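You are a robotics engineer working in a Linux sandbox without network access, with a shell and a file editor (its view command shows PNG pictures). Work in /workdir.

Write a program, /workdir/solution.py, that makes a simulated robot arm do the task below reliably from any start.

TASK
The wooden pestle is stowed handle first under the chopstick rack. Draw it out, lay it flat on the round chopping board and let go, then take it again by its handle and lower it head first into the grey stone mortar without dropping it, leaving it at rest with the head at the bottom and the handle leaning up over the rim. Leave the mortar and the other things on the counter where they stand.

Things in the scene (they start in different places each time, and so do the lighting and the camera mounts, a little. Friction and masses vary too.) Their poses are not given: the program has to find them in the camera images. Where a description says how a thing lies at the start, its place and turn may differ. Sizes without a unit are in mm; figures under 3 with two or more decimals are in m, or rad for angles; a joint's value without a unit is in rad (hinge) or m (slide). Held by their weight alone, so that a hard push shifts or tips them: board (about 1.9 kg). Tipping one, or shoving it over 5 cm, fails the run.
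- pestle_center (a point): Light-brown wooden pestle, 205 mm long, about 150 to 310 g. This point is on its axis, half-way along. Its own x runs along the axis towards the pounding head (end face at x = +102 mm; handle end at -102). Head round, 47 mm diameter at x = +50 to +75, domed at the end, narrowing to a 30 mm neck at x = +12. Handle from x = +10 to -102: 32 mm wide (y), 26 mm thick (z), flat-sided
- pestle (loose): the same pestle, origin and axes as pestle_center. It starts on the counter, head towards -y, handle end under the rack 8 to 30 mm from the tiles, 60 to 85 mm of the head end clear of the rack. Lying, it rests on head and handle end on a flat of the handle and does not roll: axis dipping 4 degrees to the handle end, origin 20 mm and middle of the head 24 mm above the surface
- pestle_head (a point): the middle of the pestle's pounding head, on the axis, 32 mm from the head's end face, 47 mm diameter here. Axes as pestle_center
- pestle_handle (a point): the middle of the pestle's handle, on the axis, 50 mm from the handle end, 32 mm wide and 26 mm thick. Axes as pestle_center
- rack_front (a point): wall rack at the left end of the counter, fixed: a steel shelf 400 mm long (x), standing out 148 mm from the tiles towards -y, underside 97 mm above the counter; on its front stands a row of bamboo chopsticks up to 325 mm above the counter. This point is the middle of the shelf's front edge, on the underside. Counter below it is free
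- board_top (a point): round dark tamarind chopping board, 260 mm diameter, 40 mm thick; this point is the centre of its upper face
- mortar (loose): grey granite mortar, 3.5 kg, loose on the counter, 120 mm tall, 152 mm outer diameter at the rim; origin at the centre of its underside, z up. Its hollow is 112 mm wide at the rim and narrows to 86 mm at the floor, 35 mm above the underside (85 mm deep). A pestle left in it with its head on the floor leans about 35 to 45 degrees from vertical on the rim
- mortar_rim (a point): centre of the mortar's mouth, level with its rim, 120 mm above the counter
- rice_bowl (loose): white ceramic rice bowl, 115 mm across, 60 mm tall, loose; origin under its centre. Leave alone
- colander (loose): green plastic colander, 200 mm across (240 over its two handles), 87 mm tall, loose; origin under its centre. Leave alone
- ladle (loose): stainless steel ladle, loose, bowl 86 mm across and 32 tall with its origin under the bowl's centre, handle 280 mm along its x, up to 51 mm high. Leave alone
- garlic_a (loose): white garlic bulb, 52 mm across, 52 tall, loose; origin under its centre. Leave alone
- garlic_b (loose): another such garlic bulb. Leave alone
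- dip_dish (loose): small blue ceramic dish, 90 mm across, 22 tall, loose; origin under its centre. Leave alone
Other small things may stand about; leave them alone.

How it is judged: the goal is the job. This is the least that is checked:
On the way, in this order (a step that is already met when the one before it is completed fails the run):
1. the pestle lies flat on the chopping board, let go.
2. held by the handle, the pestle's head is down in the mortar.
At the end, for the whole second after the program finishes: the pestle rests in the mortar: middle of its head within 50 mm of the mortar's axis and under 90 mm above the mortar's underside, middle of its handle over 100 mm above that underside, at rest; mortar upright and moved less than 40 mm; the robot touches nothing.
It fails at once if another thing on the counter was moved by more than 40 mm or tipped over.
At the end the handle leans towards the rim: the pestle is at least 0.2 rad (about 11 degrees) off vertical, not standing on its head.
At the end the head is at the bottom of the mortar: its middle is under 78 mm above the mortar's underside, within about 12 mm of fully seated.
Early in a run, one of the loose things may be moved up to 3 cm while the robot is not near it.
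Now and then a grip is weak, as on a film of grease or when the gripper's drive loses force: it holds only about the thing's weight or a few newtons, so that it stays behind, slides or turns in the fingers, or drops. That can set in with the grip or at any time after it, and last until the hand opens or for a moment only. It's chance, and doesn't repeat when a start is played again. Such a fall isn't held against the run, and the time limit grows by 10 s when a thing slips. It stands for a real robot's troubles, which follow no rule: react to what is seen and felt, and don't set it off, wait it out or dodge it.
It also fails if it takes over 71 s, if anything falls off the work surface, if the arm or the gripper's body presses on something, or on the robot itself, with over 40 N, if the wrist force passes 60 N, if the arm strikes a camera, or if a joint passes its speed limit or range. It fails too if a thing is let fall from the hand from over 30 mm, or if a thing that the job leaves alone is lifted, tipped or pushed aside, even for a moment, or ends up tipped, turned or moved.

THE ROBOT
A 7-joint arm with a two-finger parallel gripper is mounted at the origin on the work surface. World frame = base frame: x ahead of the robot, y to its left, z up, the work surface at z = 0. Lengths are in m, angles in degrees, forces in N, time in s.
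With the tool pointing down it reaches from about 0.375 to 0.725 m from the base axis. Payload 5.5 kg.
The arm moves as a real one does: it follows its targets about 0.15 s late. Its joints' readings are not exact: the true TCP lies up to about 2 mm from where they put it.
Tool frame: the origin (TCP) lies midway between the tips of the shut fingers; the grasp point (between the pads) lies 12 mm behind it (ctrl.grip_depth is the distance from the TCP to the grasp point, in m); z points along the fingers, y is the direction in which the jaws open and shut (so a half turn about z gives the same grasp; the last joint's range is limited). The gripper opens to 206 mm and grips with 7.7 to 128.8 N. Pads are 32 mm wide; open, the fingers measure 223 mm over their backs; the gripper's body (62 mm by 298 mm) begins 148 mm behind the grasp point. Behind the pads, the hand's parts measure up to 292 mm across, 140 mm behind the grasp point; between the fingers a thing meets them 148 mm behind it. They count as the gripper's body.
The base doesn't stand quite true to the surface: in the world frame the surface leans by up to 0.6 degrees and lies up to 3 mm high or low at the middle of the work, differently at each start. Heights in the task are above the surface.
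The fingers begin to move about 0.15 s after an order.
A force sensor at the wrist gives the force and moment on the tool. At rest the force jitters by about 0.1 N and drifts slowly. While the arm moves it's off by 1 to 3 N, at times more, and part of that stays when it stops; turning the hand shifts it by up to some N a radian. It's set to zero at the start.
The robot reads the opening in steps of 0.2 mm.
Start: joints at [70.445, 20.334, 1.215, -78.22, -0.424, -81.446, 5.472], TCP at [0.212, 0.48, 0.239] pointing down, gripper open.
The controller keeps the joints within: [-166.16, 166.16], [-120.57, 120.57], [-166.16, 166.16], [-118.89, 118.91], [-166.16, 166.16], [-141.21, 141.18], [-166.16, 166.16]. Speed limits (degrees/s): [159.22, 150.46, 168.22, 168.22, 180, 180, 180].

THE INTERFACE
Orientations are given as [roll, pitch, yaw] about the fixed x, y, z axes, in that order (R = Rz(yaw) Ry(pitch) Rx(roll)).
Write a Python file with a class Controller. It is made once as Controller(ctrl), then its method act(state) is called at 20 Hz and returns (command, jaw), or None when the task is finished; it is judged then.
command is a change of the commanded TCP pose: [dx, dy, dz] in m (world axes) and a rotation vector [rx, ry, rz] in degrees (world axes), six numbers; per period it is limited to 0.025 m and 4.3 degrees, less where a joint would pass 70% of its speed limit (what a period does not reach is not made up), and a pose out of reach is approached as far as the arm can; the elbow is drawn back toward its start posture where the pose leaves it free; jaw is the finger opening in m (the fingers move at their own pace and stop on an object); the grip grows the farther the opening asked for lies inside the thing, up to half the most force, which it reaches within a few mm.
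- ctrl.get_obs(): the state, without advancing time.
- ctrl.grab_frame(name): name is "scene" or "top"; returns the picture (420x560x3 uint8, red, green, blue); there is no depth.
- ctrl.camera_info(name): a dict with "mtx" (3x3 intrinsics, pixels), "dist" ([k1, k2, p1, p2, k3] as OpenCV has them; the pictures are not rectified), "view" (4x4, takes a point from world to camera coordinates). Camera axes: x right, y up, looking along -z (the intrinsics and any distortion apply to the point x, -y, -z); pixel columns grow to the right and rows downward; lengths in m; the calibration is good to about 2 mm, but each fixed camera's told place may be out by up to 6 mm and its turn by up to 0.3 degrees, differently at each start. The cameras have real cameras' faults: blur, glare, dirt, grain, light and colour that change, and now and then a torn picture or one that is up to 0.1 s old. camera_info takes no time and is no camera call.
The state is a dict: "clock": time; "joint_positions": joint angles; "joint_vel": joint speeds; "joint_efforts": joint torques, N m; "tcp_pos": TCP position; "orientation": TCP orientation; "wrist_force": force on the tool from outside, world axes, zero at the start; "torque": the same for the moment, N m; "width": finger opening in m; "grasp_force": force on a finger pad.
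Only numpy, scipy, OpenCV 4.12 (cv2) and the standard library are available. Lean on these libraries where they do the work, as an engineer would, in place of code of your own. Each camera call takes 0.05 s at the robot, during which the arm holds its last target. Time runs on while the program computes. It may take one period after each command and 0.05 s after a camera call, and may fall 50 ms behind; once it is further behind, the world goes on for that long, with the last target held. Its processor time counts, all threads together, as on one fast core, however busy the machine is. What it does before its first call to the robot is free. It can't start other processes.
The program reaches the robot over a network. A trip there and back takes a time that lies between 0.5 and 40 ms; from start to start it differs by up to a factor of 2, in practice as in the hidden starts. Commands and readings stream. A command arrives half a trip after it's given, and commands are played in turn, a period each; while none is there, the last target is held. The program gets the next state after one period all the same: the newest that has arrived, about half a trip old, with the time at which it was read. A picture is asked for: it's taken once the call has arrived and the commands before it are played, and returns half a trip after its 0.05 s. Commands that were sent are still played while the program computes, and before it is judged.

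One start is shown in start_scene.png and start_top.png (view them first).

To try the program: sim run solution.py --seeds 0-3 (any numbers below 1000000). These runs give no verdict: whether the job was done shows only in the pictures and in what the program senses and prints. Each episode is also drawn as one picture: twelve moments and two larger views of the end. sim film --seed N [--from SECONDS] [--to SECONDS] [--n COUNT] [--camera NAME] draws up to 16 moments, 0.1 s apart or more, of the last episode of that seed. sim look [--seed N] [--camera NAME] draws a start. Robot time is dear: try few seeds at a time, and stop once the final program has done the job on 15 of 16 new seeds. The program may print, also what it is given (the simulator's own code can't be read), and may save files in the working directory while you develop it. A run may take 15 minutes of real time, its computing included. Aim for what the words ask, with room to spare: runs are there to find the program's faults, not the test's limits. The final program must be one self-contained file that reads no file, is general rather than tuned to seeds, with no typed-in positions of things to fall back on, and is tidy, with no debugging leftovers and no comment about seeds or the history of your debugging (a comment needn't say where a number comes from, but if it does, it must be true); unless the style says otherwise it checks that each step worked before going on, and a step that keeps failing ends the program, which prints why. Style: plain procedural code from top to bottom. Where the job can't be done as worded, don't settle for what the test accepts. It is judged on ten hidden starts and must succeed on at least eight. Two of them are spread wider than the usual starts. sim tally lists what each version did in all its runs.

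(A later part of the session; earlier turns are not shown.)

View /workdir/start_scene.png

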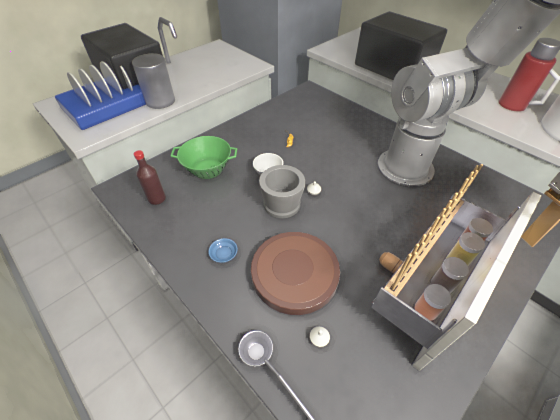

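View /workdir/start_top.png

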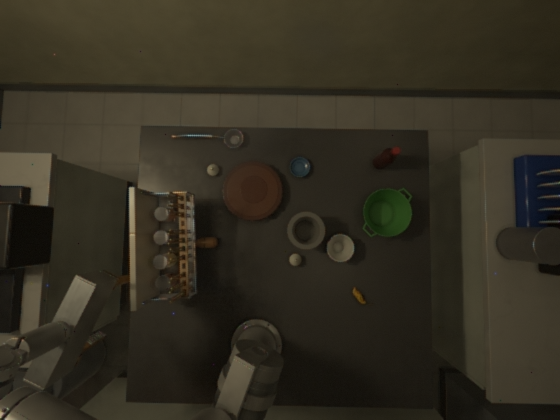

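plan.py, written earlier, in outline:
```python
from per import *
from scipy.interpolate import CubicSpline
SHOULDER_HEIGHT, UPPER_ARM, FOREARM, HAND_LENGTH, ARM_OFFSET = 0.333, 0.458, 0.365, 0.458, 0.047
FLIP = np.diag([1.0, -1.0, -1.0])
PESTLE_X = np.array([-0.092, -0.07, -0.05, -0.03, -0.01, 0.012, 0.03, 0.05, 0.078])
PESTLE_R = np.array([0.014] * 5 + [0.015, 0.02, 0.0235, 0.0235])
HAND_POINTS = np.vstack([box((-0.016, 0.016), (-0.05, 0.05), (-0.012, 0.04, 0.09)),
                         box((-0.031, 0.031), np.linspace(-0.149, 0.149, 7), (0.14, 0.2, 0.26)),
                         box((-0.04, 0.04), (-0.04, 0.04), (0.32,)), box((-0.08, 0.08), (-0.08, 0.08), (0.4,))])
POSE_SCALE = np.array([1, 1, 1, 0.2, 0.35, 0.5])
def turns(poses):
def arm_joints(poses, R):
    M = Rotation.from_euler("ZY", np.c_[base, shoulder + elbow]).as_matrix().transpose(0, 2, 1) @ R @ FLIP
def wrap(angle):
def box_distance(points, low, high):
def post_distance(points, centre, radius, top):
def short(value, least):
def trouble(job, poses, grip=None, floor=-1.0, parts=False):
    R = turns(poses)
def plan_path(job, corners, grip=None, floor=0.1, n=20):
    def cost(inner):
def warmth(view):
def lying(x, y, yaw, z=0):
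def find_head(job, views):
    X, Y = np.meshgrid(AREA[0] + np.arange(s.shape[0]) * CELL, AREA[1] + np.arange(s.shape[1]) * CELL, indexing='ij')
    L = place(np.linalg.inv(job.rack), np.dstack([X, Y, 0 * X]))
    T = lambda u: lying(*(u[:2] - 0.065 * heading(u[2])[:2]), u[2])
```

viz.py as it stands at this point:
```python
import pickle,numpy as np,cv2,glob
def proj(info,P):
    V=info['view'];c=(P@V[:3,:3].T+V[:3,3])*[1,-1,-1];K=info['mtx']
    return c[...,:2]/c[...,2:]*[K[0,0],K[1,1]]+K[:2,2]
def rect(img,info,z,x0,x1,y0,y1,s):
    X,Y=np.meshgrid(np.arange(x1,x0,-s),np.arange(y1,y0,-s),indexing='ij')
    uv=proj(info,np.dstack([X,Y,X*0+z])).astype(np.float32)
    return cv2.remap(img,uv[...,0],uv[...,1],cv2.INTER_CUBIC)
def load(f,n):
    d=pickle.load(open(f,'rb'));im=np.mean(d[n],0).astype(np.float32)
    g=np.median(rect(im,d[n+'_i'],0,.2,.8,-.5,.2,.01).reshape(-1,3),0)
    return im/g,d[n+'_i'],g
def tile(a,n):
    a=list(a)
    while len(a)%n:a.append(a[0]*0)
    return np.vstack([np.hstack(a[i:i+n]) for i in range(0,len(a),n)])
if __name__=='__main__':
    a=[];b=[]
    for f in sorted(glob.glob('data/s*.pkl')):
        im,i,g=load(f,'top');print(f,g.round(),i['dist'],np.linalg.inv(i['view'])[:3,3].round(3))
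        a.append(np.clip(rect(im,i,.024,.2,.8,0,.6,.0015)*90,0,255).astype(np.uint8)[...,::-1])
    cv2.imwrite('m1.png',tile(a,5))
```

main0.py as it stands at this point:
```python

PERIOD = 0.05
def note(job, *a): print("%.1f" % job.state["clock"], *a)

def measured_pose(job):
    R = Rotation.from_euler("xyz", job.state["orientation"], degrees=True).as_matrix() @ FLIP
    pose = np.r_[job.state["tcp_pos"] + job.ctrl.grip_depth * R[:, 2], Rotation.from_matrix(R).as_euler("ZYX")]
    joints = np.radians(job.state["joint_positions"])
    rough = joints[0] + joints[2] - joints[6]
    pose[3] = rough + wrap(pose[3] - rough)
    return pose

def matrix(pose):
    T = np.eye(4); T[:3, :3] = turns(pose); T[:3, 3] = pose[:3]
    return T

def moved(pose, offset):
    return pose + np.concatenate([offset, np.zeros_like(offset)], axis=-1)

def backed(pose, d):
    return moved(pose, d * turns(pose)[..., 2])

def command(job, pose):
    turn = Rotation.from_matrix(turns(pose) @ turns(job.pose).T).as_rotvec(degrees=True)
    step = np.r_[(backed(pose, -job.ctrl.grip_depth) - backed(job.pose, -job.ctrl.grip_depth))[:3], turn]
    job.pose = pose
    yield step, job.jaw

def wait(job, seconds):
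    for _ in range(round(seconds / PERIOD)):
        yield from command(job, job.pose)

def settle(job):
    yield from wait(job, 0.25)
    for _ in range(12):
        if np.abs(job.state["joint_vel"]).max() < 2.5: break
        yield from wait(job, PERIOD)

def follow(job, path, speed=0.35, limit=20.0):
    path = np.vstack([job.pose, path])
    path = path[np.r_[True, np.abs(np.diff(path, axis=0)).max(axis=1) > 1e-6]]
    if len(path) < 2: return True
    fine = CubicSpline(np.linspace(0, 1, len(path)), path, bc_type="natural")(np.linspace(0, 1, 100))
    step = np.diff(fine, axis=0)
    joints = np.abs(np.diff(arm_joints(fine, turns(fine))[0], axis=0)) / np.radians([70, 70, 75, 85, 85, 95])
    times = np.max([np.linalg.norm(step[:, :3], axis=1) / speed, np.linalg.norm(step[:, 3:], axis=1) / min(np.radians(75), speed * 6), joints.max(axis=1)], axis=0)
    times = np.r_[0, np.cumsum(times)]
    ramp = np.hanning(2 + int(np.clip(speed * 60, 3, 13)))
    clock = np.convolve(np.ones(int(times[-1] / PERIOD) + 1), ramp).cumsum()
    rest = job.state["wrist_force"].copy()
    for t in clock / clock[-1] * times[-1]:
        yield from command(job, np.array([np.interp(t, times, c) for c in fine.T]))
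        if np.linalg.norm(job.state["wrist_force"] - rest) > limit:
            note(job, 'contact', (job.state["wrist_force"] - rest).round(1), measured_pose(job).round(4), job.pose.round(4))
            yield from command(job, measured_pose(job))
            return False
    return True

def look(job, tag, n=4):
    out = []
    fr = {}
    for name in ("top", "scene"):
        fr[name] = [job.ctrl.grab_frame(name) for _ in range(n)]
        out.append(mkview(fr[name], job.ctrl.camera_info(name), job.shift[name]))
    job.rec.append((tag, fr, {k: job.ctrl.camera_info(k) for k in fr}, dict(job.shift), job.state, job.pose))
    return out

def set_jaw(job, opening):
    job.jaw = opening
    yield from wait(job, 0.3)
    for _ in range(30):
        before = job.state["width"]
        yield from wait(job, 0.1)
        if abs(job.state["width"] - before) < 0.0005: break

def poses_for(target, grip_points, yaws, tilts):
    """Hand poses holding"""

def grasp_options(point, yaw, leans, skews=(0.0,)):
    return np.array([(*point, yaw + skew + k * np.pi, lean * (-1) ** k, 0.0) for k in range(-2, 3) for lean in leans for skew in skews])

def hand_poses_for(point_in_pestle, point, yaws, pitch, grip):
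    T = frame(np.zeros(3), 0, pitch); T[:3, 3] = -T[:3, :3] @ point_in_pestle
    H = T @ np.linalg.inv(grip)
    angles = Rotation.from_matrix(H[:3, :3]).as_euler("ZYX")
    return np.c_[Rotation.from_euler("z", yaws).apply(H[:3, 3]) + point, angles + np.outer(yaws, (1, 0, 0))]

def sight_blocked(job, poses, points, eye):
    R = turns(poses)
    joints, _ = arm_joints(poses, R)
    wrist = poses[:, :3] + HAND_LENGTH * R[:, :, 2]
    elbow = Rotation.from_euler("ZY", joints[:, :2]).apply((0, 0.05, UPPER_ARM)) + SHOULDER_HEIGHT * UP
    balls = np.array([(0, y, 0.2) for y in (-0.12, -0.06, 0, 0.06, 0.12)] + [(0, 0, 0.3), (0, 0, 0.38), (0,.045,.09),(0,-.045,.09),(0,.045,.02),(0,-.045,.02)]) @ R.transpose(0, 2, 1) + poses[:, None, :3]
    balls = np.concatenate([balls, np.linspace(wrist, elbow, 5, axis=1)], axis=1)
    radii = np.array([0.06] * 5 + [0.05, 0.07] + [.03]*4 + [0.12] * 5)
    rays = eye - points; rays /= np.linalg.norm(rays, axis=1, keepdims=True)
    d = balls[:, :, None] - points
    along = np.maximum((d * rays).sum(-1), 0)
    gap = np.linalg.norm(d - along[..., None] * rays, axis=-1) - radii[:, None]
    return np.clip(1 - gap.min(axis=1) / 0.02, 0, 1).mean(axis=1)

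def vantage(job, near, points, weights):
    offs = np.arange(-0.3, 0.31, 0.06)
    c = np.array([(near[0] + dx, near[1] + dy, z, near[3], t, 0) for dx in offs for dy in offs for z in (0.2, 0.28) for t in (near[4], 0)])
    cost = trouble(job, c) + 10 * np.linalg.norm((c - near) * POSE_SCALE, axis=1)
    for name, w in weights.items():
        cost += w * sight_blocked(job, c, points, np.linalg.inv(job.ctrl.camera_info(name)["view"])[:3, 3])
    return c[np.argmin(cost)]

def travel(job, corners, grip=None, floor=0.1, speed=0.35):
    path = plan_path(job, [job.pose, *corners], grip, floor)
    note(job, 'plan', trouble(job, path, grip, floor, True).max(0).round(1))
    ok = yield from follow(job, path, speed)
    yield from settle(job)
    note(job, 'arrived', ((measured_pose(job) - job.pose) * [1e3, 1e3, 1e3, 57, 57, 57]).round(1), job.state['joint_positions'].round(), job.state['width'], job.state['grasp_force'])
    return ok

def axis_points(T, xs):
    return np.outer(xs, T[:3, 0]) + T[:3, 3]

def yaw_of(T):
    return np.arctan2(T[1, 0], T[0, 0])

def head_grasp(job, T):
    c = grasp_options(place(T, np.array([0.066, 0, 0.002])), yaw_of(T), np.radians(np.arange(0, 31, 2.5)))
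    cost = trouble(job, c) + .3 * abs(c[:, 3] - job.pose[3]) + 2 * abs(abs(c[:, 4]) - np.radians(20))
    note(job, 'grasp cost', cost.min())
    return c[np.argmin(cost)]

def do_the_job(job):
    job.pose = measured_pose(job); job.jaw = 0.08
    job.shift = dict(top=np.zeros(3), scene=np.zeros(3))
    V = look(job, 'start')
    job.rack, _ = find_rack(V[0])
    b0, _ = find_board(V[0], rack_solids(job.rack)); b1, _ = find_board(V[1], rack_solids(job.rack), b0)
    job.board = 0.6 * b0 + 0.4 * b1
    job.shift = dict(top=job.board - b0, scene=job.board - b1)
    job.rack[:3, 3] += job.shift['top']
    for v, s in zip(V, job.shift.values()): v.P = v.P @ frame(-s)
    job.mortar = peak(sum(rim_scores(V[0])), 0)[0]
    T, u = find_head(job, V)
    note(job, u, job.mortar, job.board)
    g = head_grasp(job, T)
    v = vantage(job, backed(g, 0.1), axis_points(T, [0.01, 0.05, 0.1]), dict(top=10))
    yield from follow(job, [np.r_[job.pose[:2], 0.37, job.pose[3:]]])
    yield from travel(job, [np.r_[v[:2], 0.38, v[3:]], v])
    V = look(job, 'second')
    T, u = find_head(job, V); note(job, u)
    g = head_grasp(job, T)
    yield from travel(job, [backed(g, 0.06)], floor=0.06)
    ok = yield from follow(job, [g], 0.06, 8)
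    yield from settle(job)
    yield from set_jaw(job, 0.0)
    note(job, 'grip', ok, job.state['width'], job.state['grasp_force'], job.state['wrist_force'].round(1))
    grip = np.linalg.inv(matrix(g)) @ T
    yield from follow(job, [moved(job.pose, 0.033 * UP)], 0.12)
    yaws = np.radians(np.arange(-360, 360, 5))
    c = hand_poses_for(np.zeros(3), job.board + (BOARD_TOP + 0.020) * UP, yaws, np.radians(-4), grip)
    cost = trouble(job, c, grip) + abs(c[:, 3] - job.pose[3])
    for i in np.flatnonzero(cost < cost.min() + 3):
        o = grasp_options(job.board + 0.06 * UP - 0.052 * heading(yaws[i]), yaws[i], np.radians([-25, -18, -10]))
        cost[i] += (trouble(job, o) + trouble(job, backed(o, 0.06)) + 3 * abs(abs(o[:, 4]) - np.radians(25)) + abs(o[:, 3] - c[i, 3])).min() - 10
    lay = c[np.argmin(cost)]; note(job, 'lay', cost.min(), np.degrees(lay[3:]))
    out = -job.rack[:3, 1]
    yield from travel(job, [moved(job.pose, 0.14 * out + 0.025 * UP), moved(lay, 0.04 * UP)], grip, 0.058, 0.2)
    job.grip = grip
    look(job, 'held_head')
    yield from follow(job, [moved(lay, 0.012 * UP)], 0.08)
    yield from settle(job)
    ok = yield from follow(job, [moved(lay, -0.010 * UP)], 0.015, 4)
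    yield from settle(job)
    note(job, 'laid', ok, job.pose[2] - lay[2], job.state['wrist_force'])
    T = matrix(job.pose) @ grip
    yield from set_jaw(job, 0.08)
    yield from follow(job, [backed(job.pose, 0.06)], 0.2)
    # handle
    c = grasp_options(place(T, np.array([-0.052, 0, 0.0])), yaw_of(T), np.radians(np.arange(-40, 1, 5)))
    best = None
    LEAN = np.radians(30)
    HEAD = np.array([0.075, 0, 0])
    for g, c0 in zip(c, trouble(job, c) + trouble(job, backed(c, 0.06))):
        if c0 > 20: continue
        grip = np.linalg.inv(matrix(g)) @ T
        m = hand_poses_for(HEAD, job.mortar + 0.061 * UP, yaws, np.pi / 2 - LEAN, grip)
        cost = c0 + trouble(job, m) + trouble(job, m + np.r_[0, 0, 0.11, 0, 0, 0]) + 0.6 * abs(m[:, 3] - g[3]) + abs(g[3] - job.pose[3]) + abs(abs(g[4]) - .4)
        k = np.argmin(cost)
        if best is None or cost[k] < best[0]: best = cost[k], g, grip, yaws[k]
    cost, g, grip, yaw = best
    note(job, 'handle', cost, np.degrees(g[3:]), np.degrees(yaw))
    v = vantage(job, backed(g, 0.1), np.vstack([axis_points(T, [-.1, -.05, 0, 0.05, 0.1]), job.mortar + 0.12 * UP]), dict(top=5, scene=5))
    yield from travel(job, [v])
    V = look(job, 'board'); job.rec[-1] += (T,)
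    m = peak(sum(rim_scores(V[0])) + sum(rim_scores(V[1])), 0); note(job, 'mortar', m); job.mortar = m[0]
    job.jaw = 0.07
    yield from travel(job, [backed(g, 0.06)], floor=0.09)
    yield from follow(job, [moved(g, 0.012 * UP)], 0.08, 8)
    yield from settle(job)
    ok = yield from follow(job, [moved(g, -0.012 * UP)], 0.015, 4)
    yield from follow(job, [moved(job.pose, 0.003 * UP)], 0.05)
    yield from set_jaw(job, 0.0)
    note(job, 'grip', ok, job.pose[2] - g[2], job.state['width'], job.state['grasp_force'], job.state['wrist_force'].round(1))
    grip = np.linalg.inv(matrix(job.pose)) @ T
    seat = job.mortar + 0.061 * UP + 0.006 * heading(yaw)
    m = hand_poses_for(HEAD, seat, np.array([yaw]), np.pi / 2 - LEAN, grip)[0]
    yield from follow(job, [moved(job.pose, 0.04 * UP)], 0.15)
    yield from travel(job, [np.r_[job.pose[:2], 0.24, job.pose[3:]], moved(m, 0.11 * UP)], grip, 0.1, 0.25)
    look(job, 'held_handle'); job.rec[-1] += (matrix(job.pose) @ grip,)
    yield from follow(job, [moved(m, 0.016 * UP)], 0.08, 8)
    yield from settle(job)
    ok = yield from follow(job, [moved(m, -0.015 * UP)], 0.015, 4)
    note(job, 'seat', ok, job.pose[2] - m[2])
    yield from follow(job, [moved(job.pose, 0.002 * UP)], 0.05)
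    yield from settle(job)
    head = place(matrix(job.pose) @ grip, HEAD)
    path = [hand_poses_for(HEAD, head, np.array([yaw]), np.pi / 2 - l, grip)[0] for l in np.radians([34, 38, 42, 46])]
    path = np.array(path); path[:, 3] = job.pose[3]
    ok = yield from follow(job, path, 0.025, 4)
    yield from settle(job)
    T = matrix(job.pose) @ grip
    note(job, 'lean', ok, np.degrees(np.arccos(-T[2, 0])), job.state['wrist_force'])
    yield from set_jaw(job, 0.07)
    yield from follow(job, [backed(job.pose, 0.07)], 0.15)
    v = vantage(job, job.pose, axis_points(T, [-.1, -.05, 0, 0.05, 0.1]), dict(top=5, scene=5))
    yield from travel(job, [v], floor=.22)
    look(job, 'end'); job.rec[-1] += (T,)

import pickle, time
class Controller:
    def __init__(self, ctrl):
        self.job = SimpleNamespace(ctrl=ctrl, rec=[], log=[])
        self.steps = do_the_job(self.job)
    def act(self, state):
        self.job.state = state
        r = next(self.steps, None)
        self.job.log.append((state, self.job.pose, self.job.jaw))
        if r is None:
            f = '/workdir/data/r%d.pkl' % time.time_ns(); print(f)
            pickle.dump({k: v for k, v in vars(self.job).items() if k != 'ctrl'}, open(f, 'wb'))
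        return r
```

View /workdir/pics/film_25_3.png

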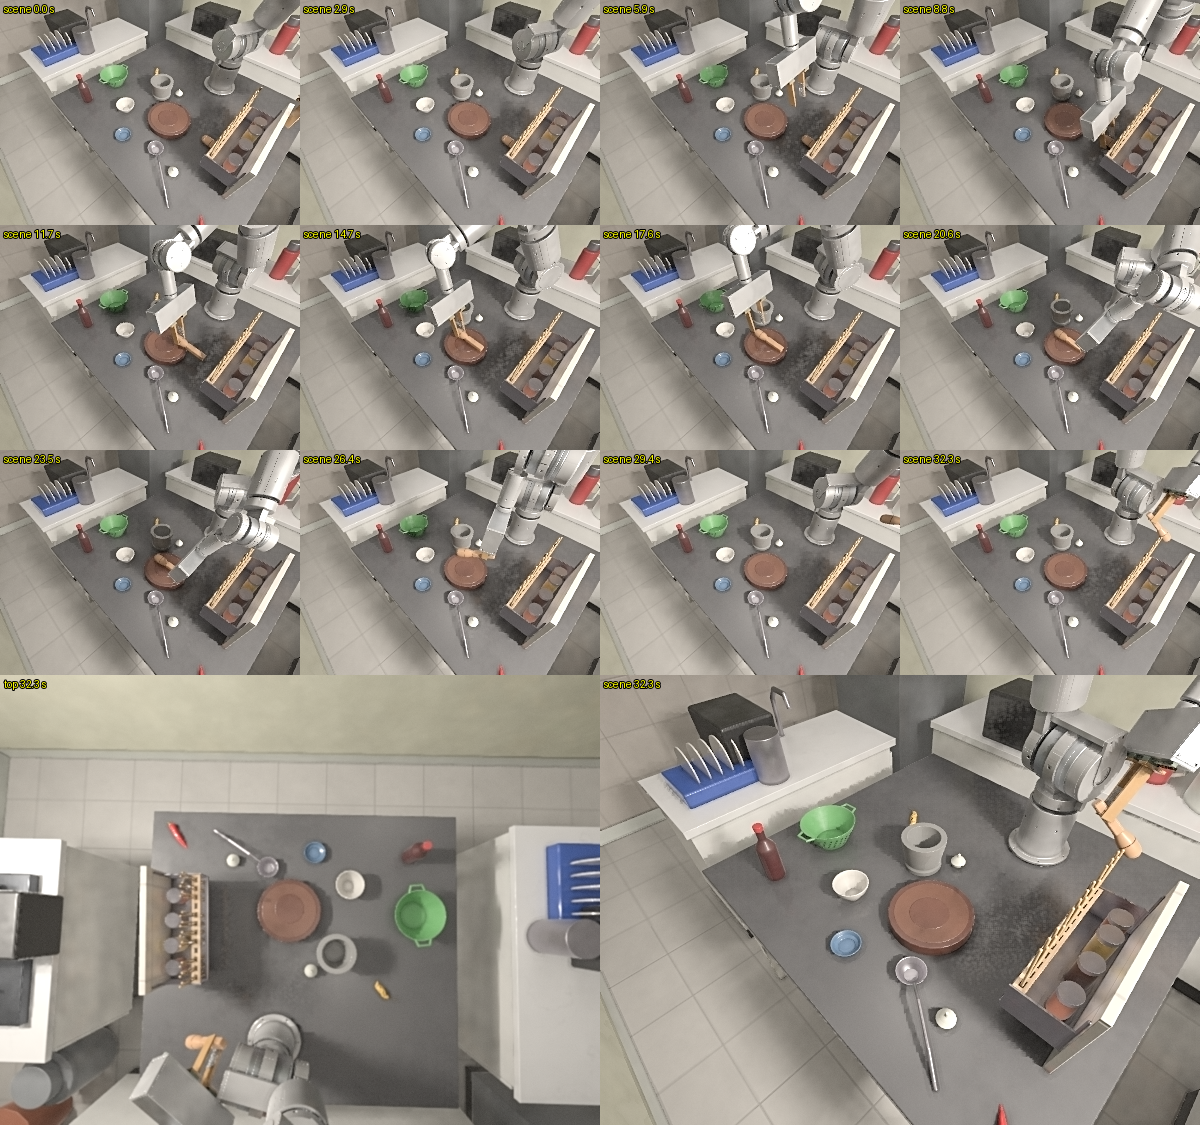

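```bash
cd /workdir; python3 - <<'E'
s=open('main0.py').read()
s=s.replace("""    return np.c_[Rotation.from_euler("z", yaws).apply(H[:3, 3]) + point, angles + np.outer(yaws, (1, 0, 0))]""",
"""    return np.c_[Rotation.from_euler("z", yaws - angles[0]).apply(H[:3, 3]) + point, yaws, np.tile(angles[1:], (len(yaws), 1))]""")
s=s.replace("o = grasp_options(job.board + 0.06 * UP - 0.052 * heading(yaws[i]), yaws[i],","y = yaw_of(matrix(c[i]) @ grip); o = grasp_options(job.board + 0.06 * UP - 0.052 * heading(y), y,")
s=s.replace("seat = job.mortar + 0.061 * UP + 0.006 * heading(yaw)","seat = job.mortar + 0.061 * UP + 0.006 * heading(yaw + yaw_of(grip))")
s=s.replace("yaws = np.radians(np.arange(-360, 360, 5))","yaws = np.radians(np.arange(-200, 200, 5))")
s=s.replace("            yield from command(job, measured_pose(job))\n","""            f = job.state["wrist_force"] - rest
            yield from command(job, moved(measured_pose(job), 0.002 * f / np.linalg.norm(f)))
            tr = []
            for _ in range(10):
                yield from wait(job, PERIOD); tr.append((round(float(np.linalg.norm(job.state["wrist_force"] - rest)), 1), round(float(measured_pose(job)[2] - job.pose[2]) * 1e3, 1)))
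            print(tr)
""")
s=s.replace("0.015, 4)","0.008, 3)").replace("0.025, 4)","0.012, 3)")
s=s.replace("moved(lay, 0.012 * UP)","moved(lay, 0.007 * UP)").replace("moved(g, 0.012 * UP)","moved(g, 0.010 * UP)").replace("moved(m, 0.016 * UP)","moved(m, 0.012 * UP)")
s=s.replace("    yield from follow(job, [moved(job.pose, 0.003 * UP)], 0.05)\n","").replace("    yield from follow(job, [moved(job.pose, 0.002 * UP)], 0.05)\n","")
s=s.replace("    ok = yield from follow(job, path, speed)\n","    if trouble(job, path, grip).max() > 40: raise RuntimeError('bad plan')\n    ok = yield from follow(job, path, speed)\n")
s=s.replace("def note(","np.set_printoptions(suppress=True, linewidth=200, precision=4)\ndef note(")
s=s.replace("        r = next(self.steps, None)\n","        try: r = next(self.steps, None)\n        except RuntimeError as e: print(e); r = None\n")
open('main0.py','w').write(s)
E
cat > ren.py <<'E'
import re,os,sys
t=open('run.log').read()
for blk in re.split(r'(?m)^(?=seed \d+:)',t):
    m=re.search(r'^seed (\d+):.*?(/workdir/data/r\d+\.pkl)',blk,re.S)
    if m and os.path.exists(m[2]): os.rename(m[2],'data/%s%03d.pkl'%(sys.argv[1],int(m[1])))
E
(cat per.py; tail -n +2 plan.py; cat main0.py) > dev.py; python3 mock.py 2 9 11| grep SEED; sim run dev.py --seeds 2,9,11 | tee run.log; python3 ren.py a
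```

```text
SEED 2 t 38.1 vmax 0.72 err 0.0 [ 70.  46.  16. 112.  45. 100. 120.] [47. 29.]
SEED 9 t 39.4 vmax 0.75 err 0.0 [ 70.  55.  17.  95.  32. 109. 143.] [53. 49.]
SEED 11 t 38.7 vmax 0.58 err 0.0 [ 72.  54.  16. 113.  45. 100. 110.] [43. 35.]
seed 2: ran (40.9 s, 1.86 s of it while the program computed)
  peaks (forces smoothed over 0.04 s; joint_speed as a share of its limit): {'wrist_N': 21.5, 'joint_speed': 0.48}
  printed:
    0.0 [ 0.455   0.277  -2.2872] [ 0.52  -0.294  0.   ] [0.5046 0.0251 0.    ]
    0.0 grasp cost 2.341500904921089
    2.4 plan [0. 0. 0. 0. 0. 0. 0. 0. 0.]
    4.3 arrived [-0.5  0.5 -0.2  0.1  0.1 -0. ] [  65.    2.  -13. -112.   -0.  -51.    3.] 0.080013 0.0
    4.3 [ 0.4553  0.2777 -2.3063]
    4.3 grasp cost 3.1304391988454006
    4.3 plan [0. 0. 0. 0. 0. 1. 0. 0. 0.]
    6.5 arrived [ 0.7  0.3  2.   0.  -0.2 -0.1] [  43.   20.  -13. -110.   15.  -36.  -28.] 0.080013 0.0
    8.5 grip True 0.045466 64.37599877344482 [-0.5 -0.4  0.1]
    9.2 lay -9.50888154319974 [ 55. -15.   0.]
    9.2 plan [0.  0.  0.  0.  0.  2.3 0.  0.  2.  0.1 0.  0.  6.5]
    11.8 arrived [-0.4  1.8  0.6  0.2 -0.1  0. ] [  -3.   19.  -11. -106.   22.  -52.  -82.] 0.045466 64.36824389739172
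    14.8 contact [-2.2 -0.9  8.9] [ 0.4672 -0.0284  0.0642  0.9599 -0.2629 -0.0001] [ 0.4669 -0.0287  0.0625  0.9599 -0.2618  0.    ]
    [(19.5, -2.2), (18.6, -2.3), (19.0, -2.2), (18.9, -2.3), (18.9, -2.3), (19.0, -2.2), (18.9, -2.3), (20.1, -2.3), (20.9, -2.3), (21.0, -2.3)]
    15.6 laid False -0.0004254840329312448 [-5.6186 -2.6102 20.0121]
    17.2 handle 0.1382841539761516 [54.9944 15.      0.    ] 55.0
    17.2 plan [0. 0. 0. 0. 0. 0. 0. 0. 0.]
    19.0 arrived [-0.  -1.8  1.7 -0.2 -0.1 -0.1] [  25.   30.    5.  -61.   -9. -102.  -26.] 0.080013 0.0
    19.0 mortar (array([ 0.524, -0.298,  0.   ]), 2.870098352432251)
    19.0 plan [0. 0. 0. 0. 0. 0. 0. 0. 0.]
    21.1 arrived [ 0.5  1.9  0.8  0.1 -0.1 -0. ] [ 19.  39.   2. -73. -10. -80. -31.] 0.069989 0.0
    23.9 contact [-0.4  0.9  9.7] [0.5344 0.0672 0.0556 0.958  0.2607 0.0002] [0.5342 0.0677 0.0539 0.9598 0.2618 0.    ]
    [(14.1, -2.1), (14.1, -2.1), (14.1, -2.1), (14.3, -2.1), (14.1, -2.1), (14.2, -2.1), (14.3, -2.1), (14.2, -2.1), (14.2, -2.1), (14.2, -2.1)]
    25.0 grip False 0.001519785665065082 0.031682999999999996 77.84746925513616 [ 2.3  1.6 14.3]
    25.4 contact [ -3.6  -2.3 -19.9] [0.5306 0.0659 0.061  0.9578 0.2681 0.0054] [0.5343 0.0674 0.0835 0.958  0.2607 0.0002]
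    [(12.1, 13.4), (14.8, 14.3), (15.4, 11.8), (15.8, 8.1), (16.9, 4.9), (17.8, 2.7), (17.6, 1.5), (16.9, 1.0), (16.8, 0.8), (16.6, 0.8)]
    26.0 plan [ 0.   0.   0.   0.   0.   0.   0.   0.  32.5  0.   0.   0.  35.4]
    29.4 arrived [-0.   0.6 -0.9 -0.2 -0.2  0.3] [ -61.   37.   15.  -64.   39.  -94. -106.] 0.031861999999999994 64.28070902824402
    32.6 contact [-0.2  0.6  3.1] [ 0.5567 -0.252   0.1791  0.9603 -0.8556  0.0014] [ 0.5563 -0.2522  0.1764  0.9599 -0.8553  0.0028]
    [(4.9, -2.2), (3.9, -2.1), (2.9, -2.0), (2.0, -1.8), (1.4, -1.7), (1.1, -1.7), (0.2, -1.5), (0.2, -1.3), (0.2, -0.9), (0.2, -0.6)]
    33.1 seat False 0.009592093727300827
    35.3 contact [-1.6 -1.5  2.9] [ 0.5641 -0.2409  0.1732  0.9601 -0.7346  0.0024] [ 0.5647 -0.2401  0.1719  0.9603 -0.723   0.0023]
    [(4.3, -1.9), (4.0, -1.7), (2.6, -1.7), (0.6, -1.7), (0.5, -1.5), (0.4, -1.4), (0.2, -1.1), (0.3, -0.8), (0.5, -0.4), (0.6, -0.0)]
    36.1 lean False 36.911288067626884 [-0.6106 -0.254  -2.5415]
    37.7 plan [0.  0.  0.  0.  0.  0.  0.  0.  1.7]
    39.1 arrived [ 0.6  0.3  2.   0.2  0.  -0.2] [-67.  40.  25. -52.  26. -99. -99.] 0.069989 0.0
    /workdir/data/r1799224243789952027.pkl
seed 9: ran (41.63 s, 1.76 s of it while the program computed)
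  peaks (forces smoothed over 0.04 s; joint_speed as a share of its limit): {'wrist_N': 15.88, 'joint_speed': 0.52}
  printed:
    0.0 [ 0.5992  0.2456 -1.7736] [ 0.324 -0.298  0.   ] [ 0.6388 -0.0146  0.    ]
    0.0 grasp cost 0.24957425710354703
    2.4 plan [0. 0. 0. 0. 0. 0. 0. 0. 0.]
    5.6 arrived [ 0.1  0.4  0.5 -0.  -0.1  0. ] [ -0.  23.  -7. -85.  27. -72. -93.] 0.080013 0.0
    5.6 [ 0.6015  0.2481 -1.6959]
    5.6 grasp cost 0.5573096666761662
    5.6 plan [0.  0.  0.  0.  0.  0.1 0.  0.  0. ]
    7.7 arrived [ 0.6  2.5  1.4  0.1 -0.2 -0.1] [ -1.  36.   6. -86.  32. -57. -97.] 0.080013 0.0
    9.7 grip True 0.045645 64.23926936793578 [-0.2  1.3  4. ]
    10.4 lay -9.962000942920225 [ 85. -30.   0.]
    10.4 plan [0.  0.  0.  0.  0.  0.5 0.  0.  2.8 0.1 0.  0.  6.5]
    13.3 arrived [-0.8  1.4  1.1  0.1 -0.   0. ] [ -30.   45.   14.  -63.   19.  -81. -109.] 0.045645 64.18352827447961
    16.1 contact [-0.8 -2.2 11.4] [ 0.6338 -0.0799  0.0665  1.4842 -0.5239 -0.0019] [ 0.6331 -0.0801  0.0637  1.4835 -0.5236  0.    ]
    [(17.9, -2.3), (14.5, -2.2), (12.8, -2.1), (12.0, -2.1), (11.3, -2.1), (10.9, -2.1), (10.4, -2.1), (10.1, -2.1), (9.7, -2.1), (9.4, -2.1)]
    16.9 laid False 0.001820540477753832 [-1.7007  0.3952  6.0727]
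    18.4 handle 0.03760811753630676 [84.9778 25.      0.    ] 85.0
    18.4 plan [0. 0. 0. 0. 0. 0. 0. 0. 0.]
    20.3 arrived [ 1.1 -3.7  1.9 -0.4 -0.  -0.2] [ 28.  33.   4. -77. -22. -87. -49.] 0.080013 0.0
    20.3 mortar (array([ 0.324, -0.302,  0.   ]), 3.2701504230499268)
    20.3 plan [0. 0. 0. 0. 0. 0. 0. 0. 0.]
    22.3 arrived [-0.3  1.  -0.8  0.1 -0.1  0.1] [ 22.  50.   5. -60. -25. -85. -54.] 0.069989 0.0
    25.4 contact [-0.2  0.8  4.6] [0.6443 0.0371 0.0554 1.4838 0.4355 0.    ] [0.644  0.0368 0.0537 1.4831 0.4363 0.    ]
    [(9.0, -2.2), (8.6, -2.2), (8.6, -2.2), (8.6, -2.2), (8.5, -2.2), (8.3, -2.2), (7.8, -2.2), (7.6, -2.1), (7.6, -2.1), (7.1, -2.1)]
    26.4 grip False -0.000837137135221086 0.031861999999999994 64.2778730392456 [ 0.2  0.8 -1.9]
    27.2 plan [0.  0.  0.  0.  0.  0.  0.  0.  4.1 0.  0.  0.  3.4]
    30.8 arrived [-0.2  0.7  0.5 -0.  -0.1  0.1] [ -60.   32.    7.  -67.   23. -111. -136.] 0.031861999999999994 64.27834153175354
    33.2 contact [ 1.1 -0.4  3.7] [ 0.3297 -0.2433  0.1826  1.4844 -0.6839  0.0003] [ 0.3294 -0.2437  0.182   1.4835 -0.6812  0.0004]
    [(7.2, -2.2), (6.4, -2.2), (6.7, -2.1), (7.0, -2.1), (7.4, -2.1), (7.6, -2.1), (8.1, -2.1), (8.5, -2.1), (7.7, -2.0), (6.0, -2.0)]
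    33.8 seat False 0.013307627973923625
    36.1 contact [-1.1 -2.   2.1] [ 0.3316 -0.2299  0.1758  1.484  -0.5561  0.0009] [ 0.3316 -0.2289  0.1745  1.4844 -0.5447  0.0006]
    [(3.5, -1.7), (3.0, -1.5), (0.8, -1.0), (0.4, -0.1), (0.5, 0.7), (0.7, 1.0), (0.6, 0.9), (0.1, 0.7), (0.4, 0.4), (0.4, 0.2)]
    36.9 lean False 37.16873616168157 [ 0.0967  0.0515 -1.8498]
    38.5 plan [ 0.   0.   0.   0.   0.   0.   0.   0.  14.9]
    39.8 arrived [-1.2  1.9 -0.1 -0.1 -0.2  0.2] [ -65.   37.   13.  -67.   13. -102. -138.] 0.069989 0.0
    /workdir/data/r1799224245201748208.pkl
seed 11: ran (42.76 s, 1.85 s of it while the program computed)
  peaks (forces smoothed over 0.04 s; joint_speed as a share of its limit): {'wrist_N': 15.75, 'joint_speed': 0.4}
  printed:
    0.0 [ 0.3842  0.2728 -2.3457] [ 0.584 -0.386  0.   ] [ 0.5411 -0.0083  0.    ]
    0.0 grasp cost 10.836078147822853
    2.4 plan [0. 0. 0. 0. 0. 0. 0. 0. 0.]
    4.2 arrived [-0.6  0.9  0.3  0.1  0.  -0. ] [  71.    4.  -11. -109.   -1.  -60.   15.] 0.080013 0.0
    4.2 [ 0.3843  0.2728 -2.3559]
    4.2 grasp cost 11.344479229063442
    4.2 plan [0.  0.  0.  0.  0.  4.9 0.  0.  0. ]
    6.4 arrived [ 1.4 -0.5  2.  -0.1 -0.2 -0.1] [  52.   19.  -15. -110.    8.  -44.  -12.] 0.080013 0.0
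    8.4 grip True 0.046002999999999995 64.1517990725697 [-0.9 -0.3 -0.1]
    9.1 lay -9.214314120810524 [45.  -7.5  0. ]
    9.1 plan [0.  0.  0.  0.  0.  8.9 0.  0.  1.5 0.1 0.  0.  6.5]
    12.5 arrived [-0.3  0.6  0.4 -0.  -0.   0.1] [  1.  23. -10. -99.  12. -54. -60.] 0.046002999999999995 64.08916069871339
    15.2 contact [-1.8 -0.5  8. ] [ 0.4958 -0.0545  0.0676  0.7857 -0.1345 -0.0028] [ 0.4946 -0.0548  0.0641  0.7854 -0.1309  0.    ]
    [(17.7, -2.6), (18.4, -2.6), (13.4, -2.5), (9.0, -2.3), (6.5, -2.1), (5.2, -2.0), (3.7, -1.9), (1.6, -1.6), (0.4, -1.3), (0.6, -0.9)]
    16.0 laid False 0.002950421836759462 [-0.7181 -0.1139 -2.101 ]
    17.6 handle 0.2261739891154963 [44.985 10.     0.   ] 45.0
    17.6 plan [0. 0. 0. 0. 0. 0. 0. 0. 0.]
    19.2 arrived [ 0.1 -1.9  1.8 -0.2 -0.1 -0.1] [ 16.  30.   6. -60.  -7. -99. -24.] 0.080013 0.0
    19.2 mortar (array([ 0.584, -0.39 ,  0.   ]), 2.6555025577545166)
    19.2 plan [0. 0. 0. 0. 0. 0. 0. 0. 0.]
    21.4 arrived [ 0.2  1.6  0.6  0.1 -0.1  0. ] [ 10.  40.   4. -69.  -8. -80. -30.] 0.069989 0.0
    25.3 contact [-0.4 -2.   4. ] [0.5787 0.0289 0.0509 0.7845 0.1733 0.0003] [0.5786 0.0285 0.0493 0.7851 0.1745 0.    ]
    [(11.1, -2.0), (11.2, -2.0), (11.1, -2.0), (11.3, -2.0), (11.4, -2.0), (11.3, -2.0), (11.3, -2.0), (11.2, -2.0), (11.3, -2.0), (11.1, -2.0)]
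    26.3 grip False -0.007069566884990532 0.031682999999999996 71.74342641945032 [-3.2  2.1 10. ]
    27.1 plan [0.  0.  0.  0.  0.  0.  0.  0.  4.8 0.  0.  0.  2.9]
    30.5 arrived [ 0.   0.6  0.3 -0.  -0.1  0.1] [-68.  45.  25. -52.  36. -90. -96.] 0.031682999999999996 64.34677004814148
    34.5 contact [-0.6  0.3  4.9] [ 0.6296 -0.3447  0.1679  0.7853 -0.9418  0.0037] [ 0.6292 -0.3452  0.166   0.7854 -0.9402  0.0036]
    [(7.3, -2.2), (6.2, -2.1), (4.6, -1.9), (3.3, -1.8), (2.9, -1.7), (3.7, -1.8), (3.8, -1.8), (3.8, -1.8), (2.9, -1.7), (1.4, -1.6)]
    35.0 seat False 0.002390362853402439
    37.1 contact [-1.2 -2.1  2.5] [ 0.6375 -0.3366  0.1621  0.7853 -0.8325  0.0029] [ 0.6381 -0.3358  0.1608  0.7853 -0.8209  0.0035]
    [(4.6, -1.8), (4.1, -1.6), (3.3, -1.6), (1.7, -1.6), (0.9, -1.6), (0.9, -1.6), (0.1, -1.5), (0.8, -1.4), (0.2, -0.9), (0.6, -0.3)]
    37.9 lean False 36.16875420218726 [-2.2918 -1.3817 -3.6859]
    39.5 plan [ 0.   0.   0.   0.   0.   0.   0.   0.  15.9]
    40.9 arrived [-0.2 -1.8  1.8  0.  -0.  -0.2] [ -75.   43.   26.  -64.   30.  -85. -104.] 0.069989 0.0
    /workdir/data/r1799224247366134680.pkl
seed 2 drawn, picture: /workdir/pics/film_28_2.png
seed 9 drawn, picture: /workdir/pics/film_28_9.png
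seed 11 drawn, picture: /workdir/pics/film_28_11.png
3 run
```

View /workdir/pics/film_28_11.png

```bash
cd /workdir; cat > v5.py <<'E'
from plan import *
import pickle,glob,sys
from viz import tile
a=[]
for f in sorted(glob.glob('data/a*.pkl')):
    J=pickle.load(open(f,'rb'))
    for r in J['rec'][2:]:
        tag,fr,info,shift,st,pose=r[:6]
        H=np.eye(4);H[:3,:3]=turns(pose);H[:3,3]=pose[:3]
        T=r[6] if len(r)>6 else H@J['grip']
        for n in('top','scene'):
            v=mkview(fr[n],info[n],shift[n]);c=project(v,T[:3,3]).astype(int)
            im=np.clip(v.rgb*90,0,255).astype(np.uint8)[...,::-1]
            im=cv2.resize(cv2.getRectSubPix(im,(120,120),(float(c[0]),float(c[1]))),None,fx=4,fy=4,interpolation=cv2.INTER_CUBIC)
            for s in(HEAD_SHAPE,HANDLE_SHAPE):
                for p in cv2.convexHull(((project(v,place(T,s))-c+60)*4-.5).astype(np.int32)):cv2.circle(im,tuple(map(int,p[0])),1,(0,255,0),-1)
            a.append(im)
cv2.imwrite('m1.png',tile(a,4)[:,:])
E
python3 v5.py
```

View /workdir/m1.png

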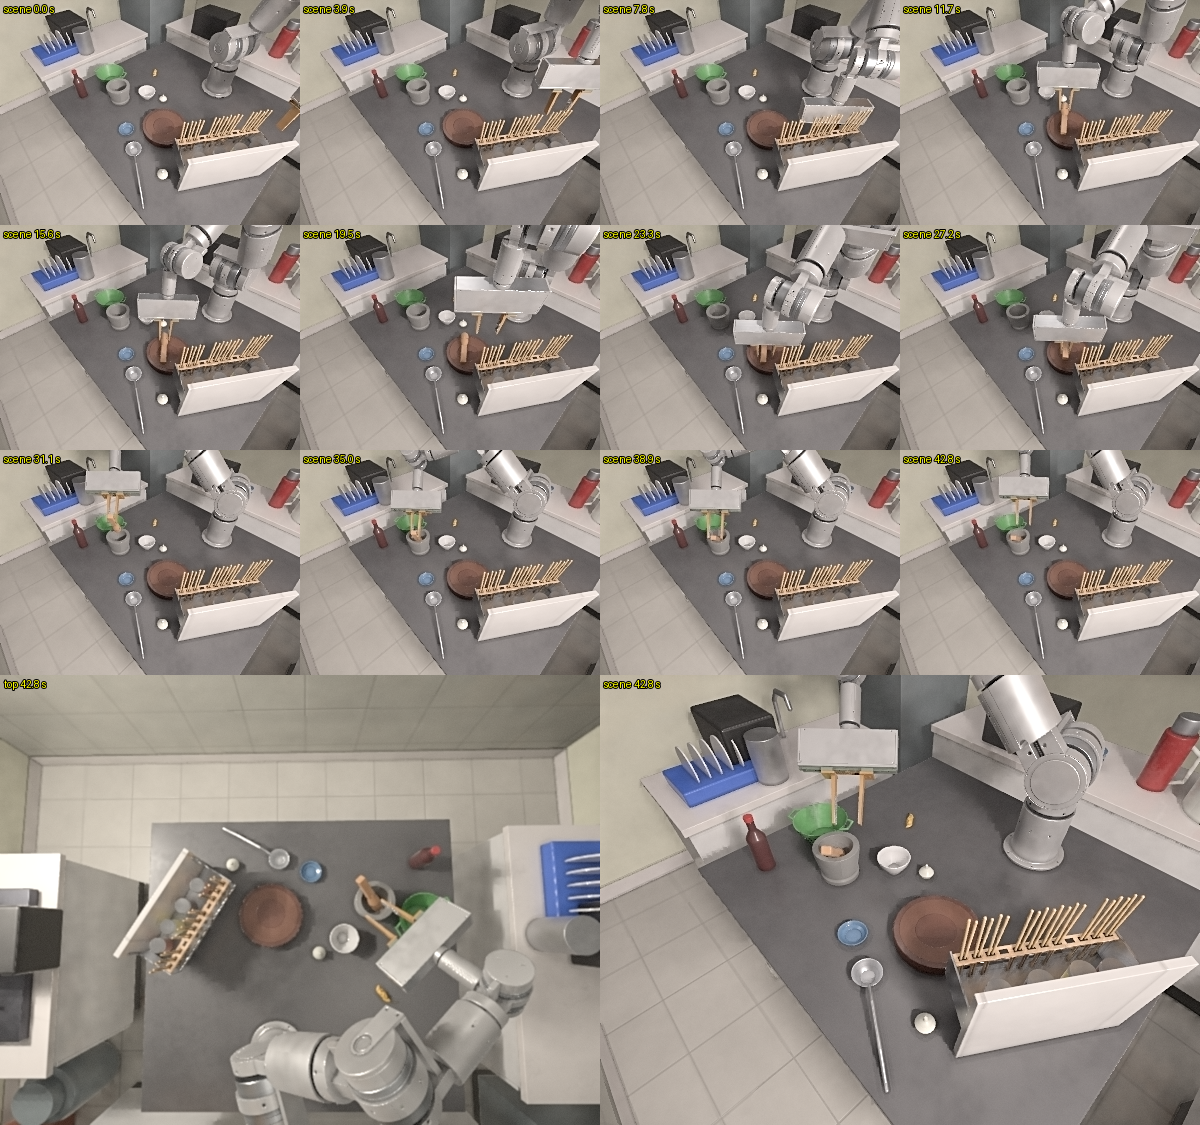

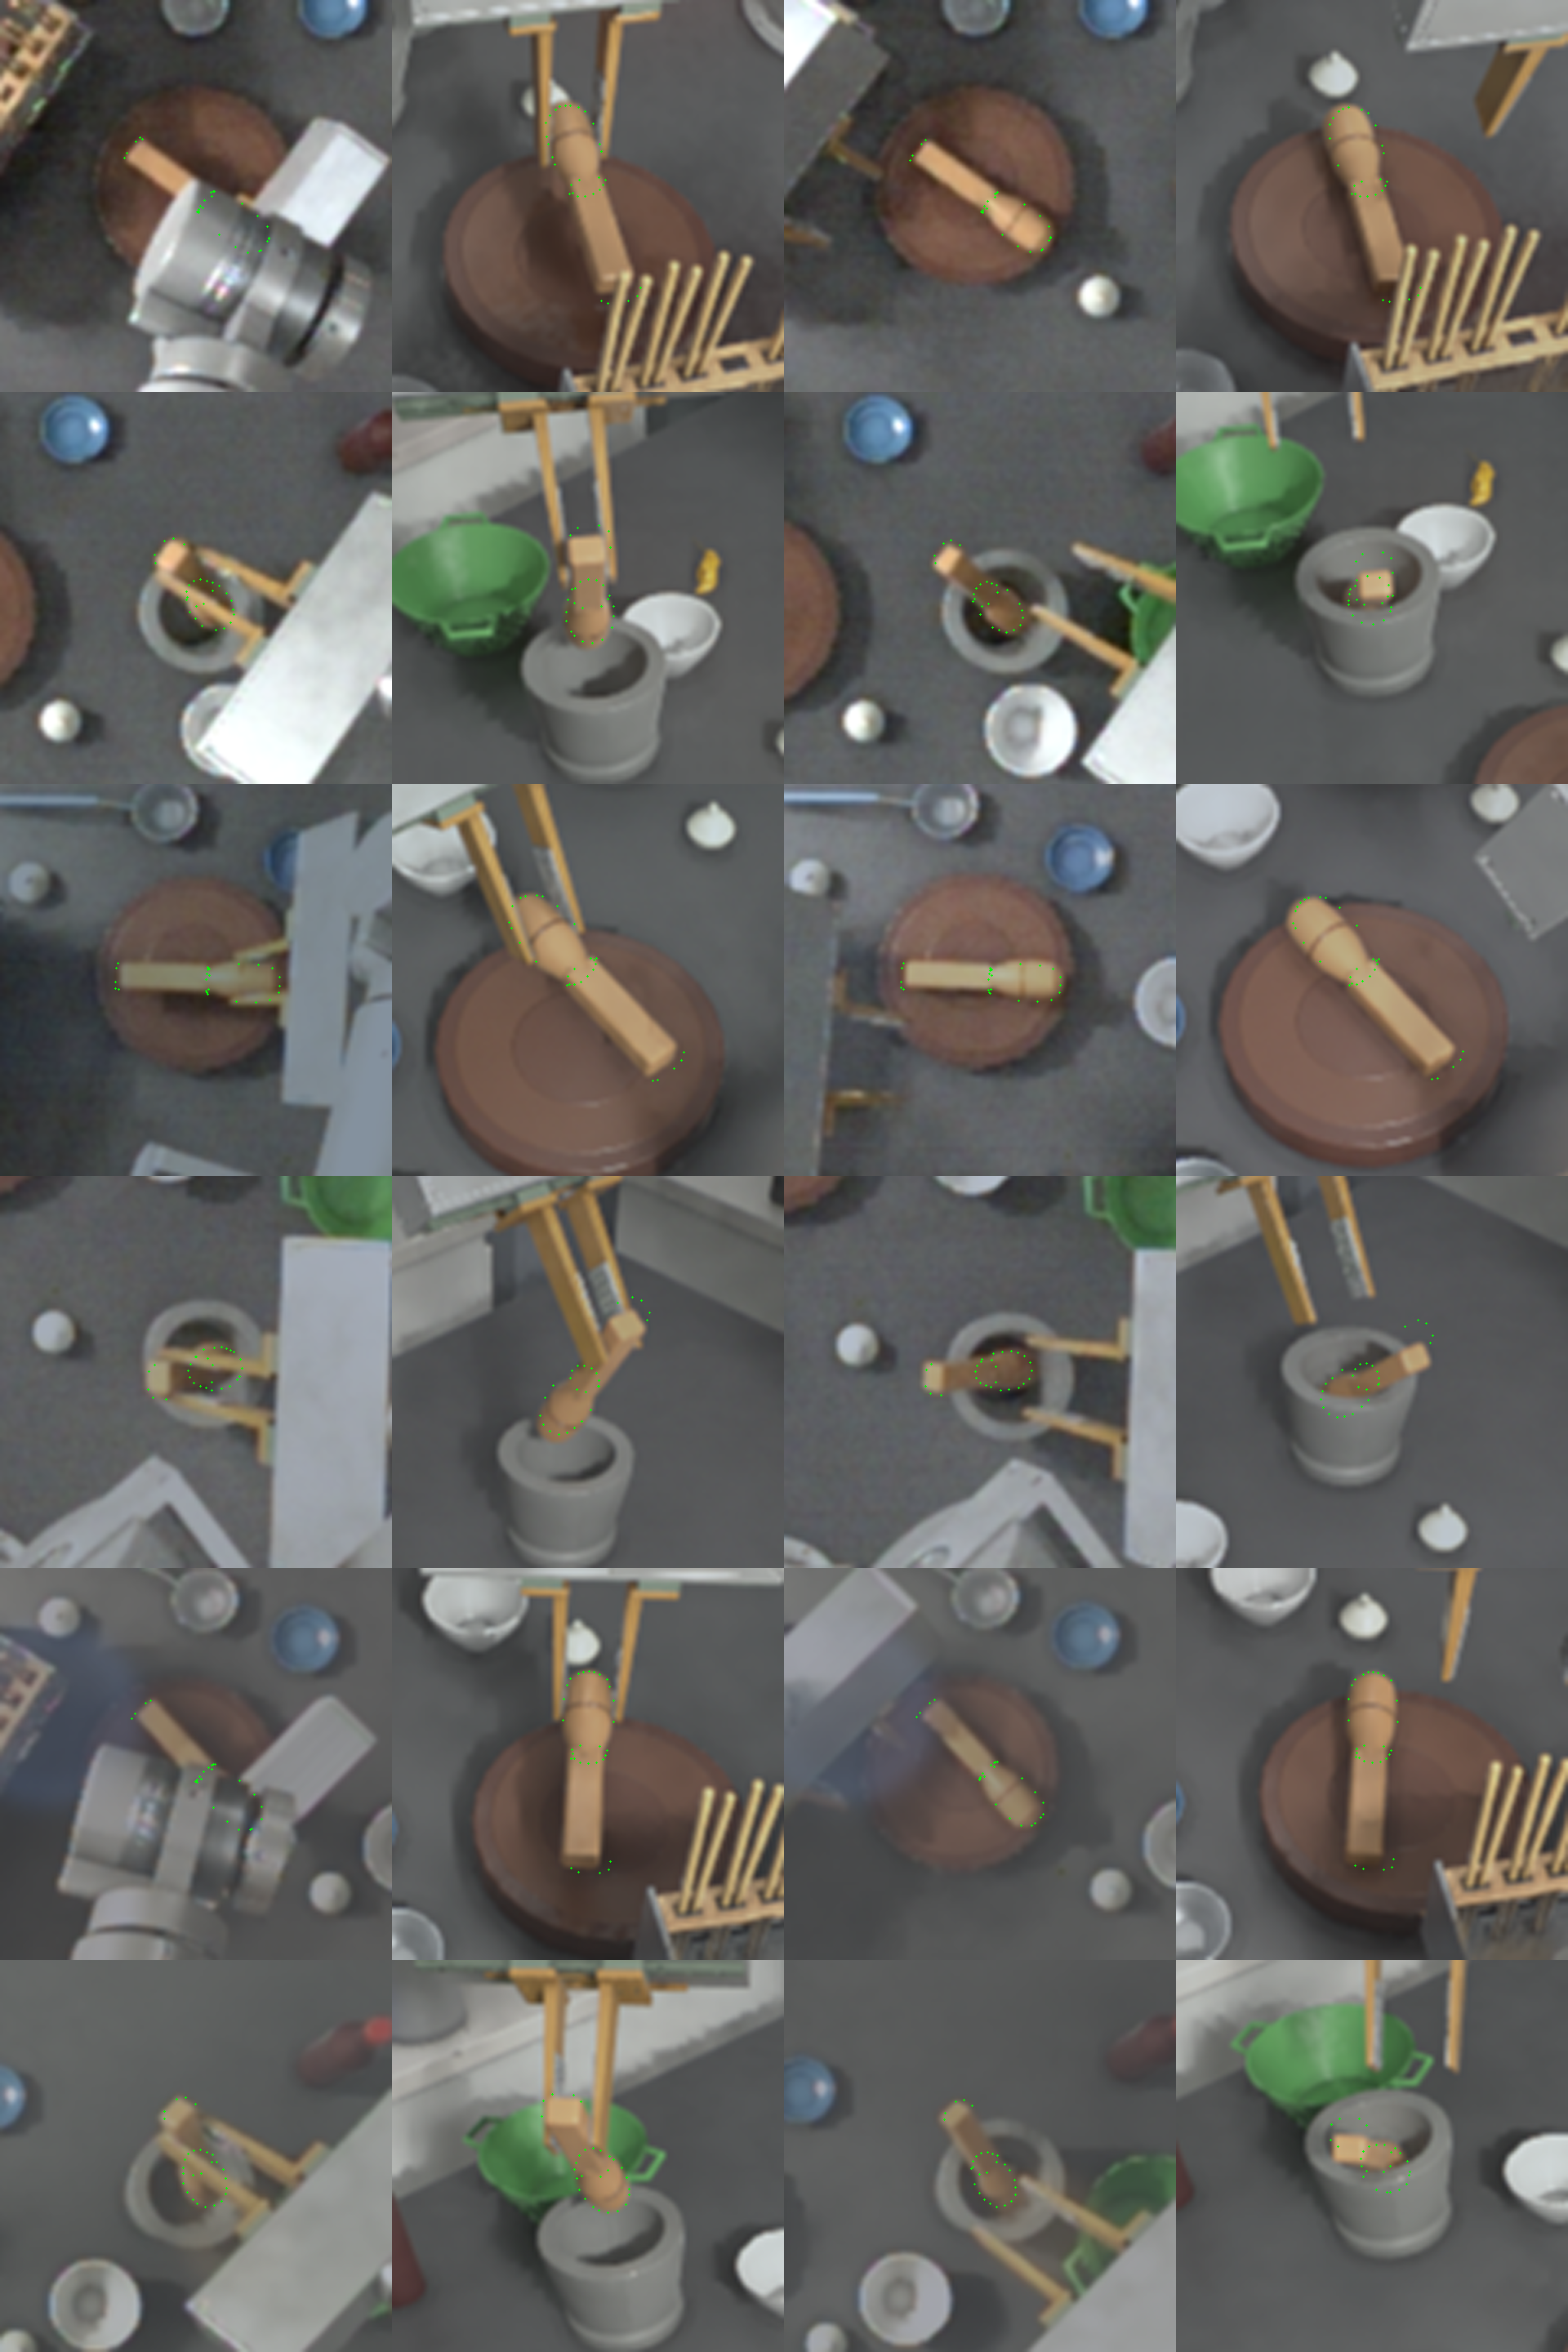

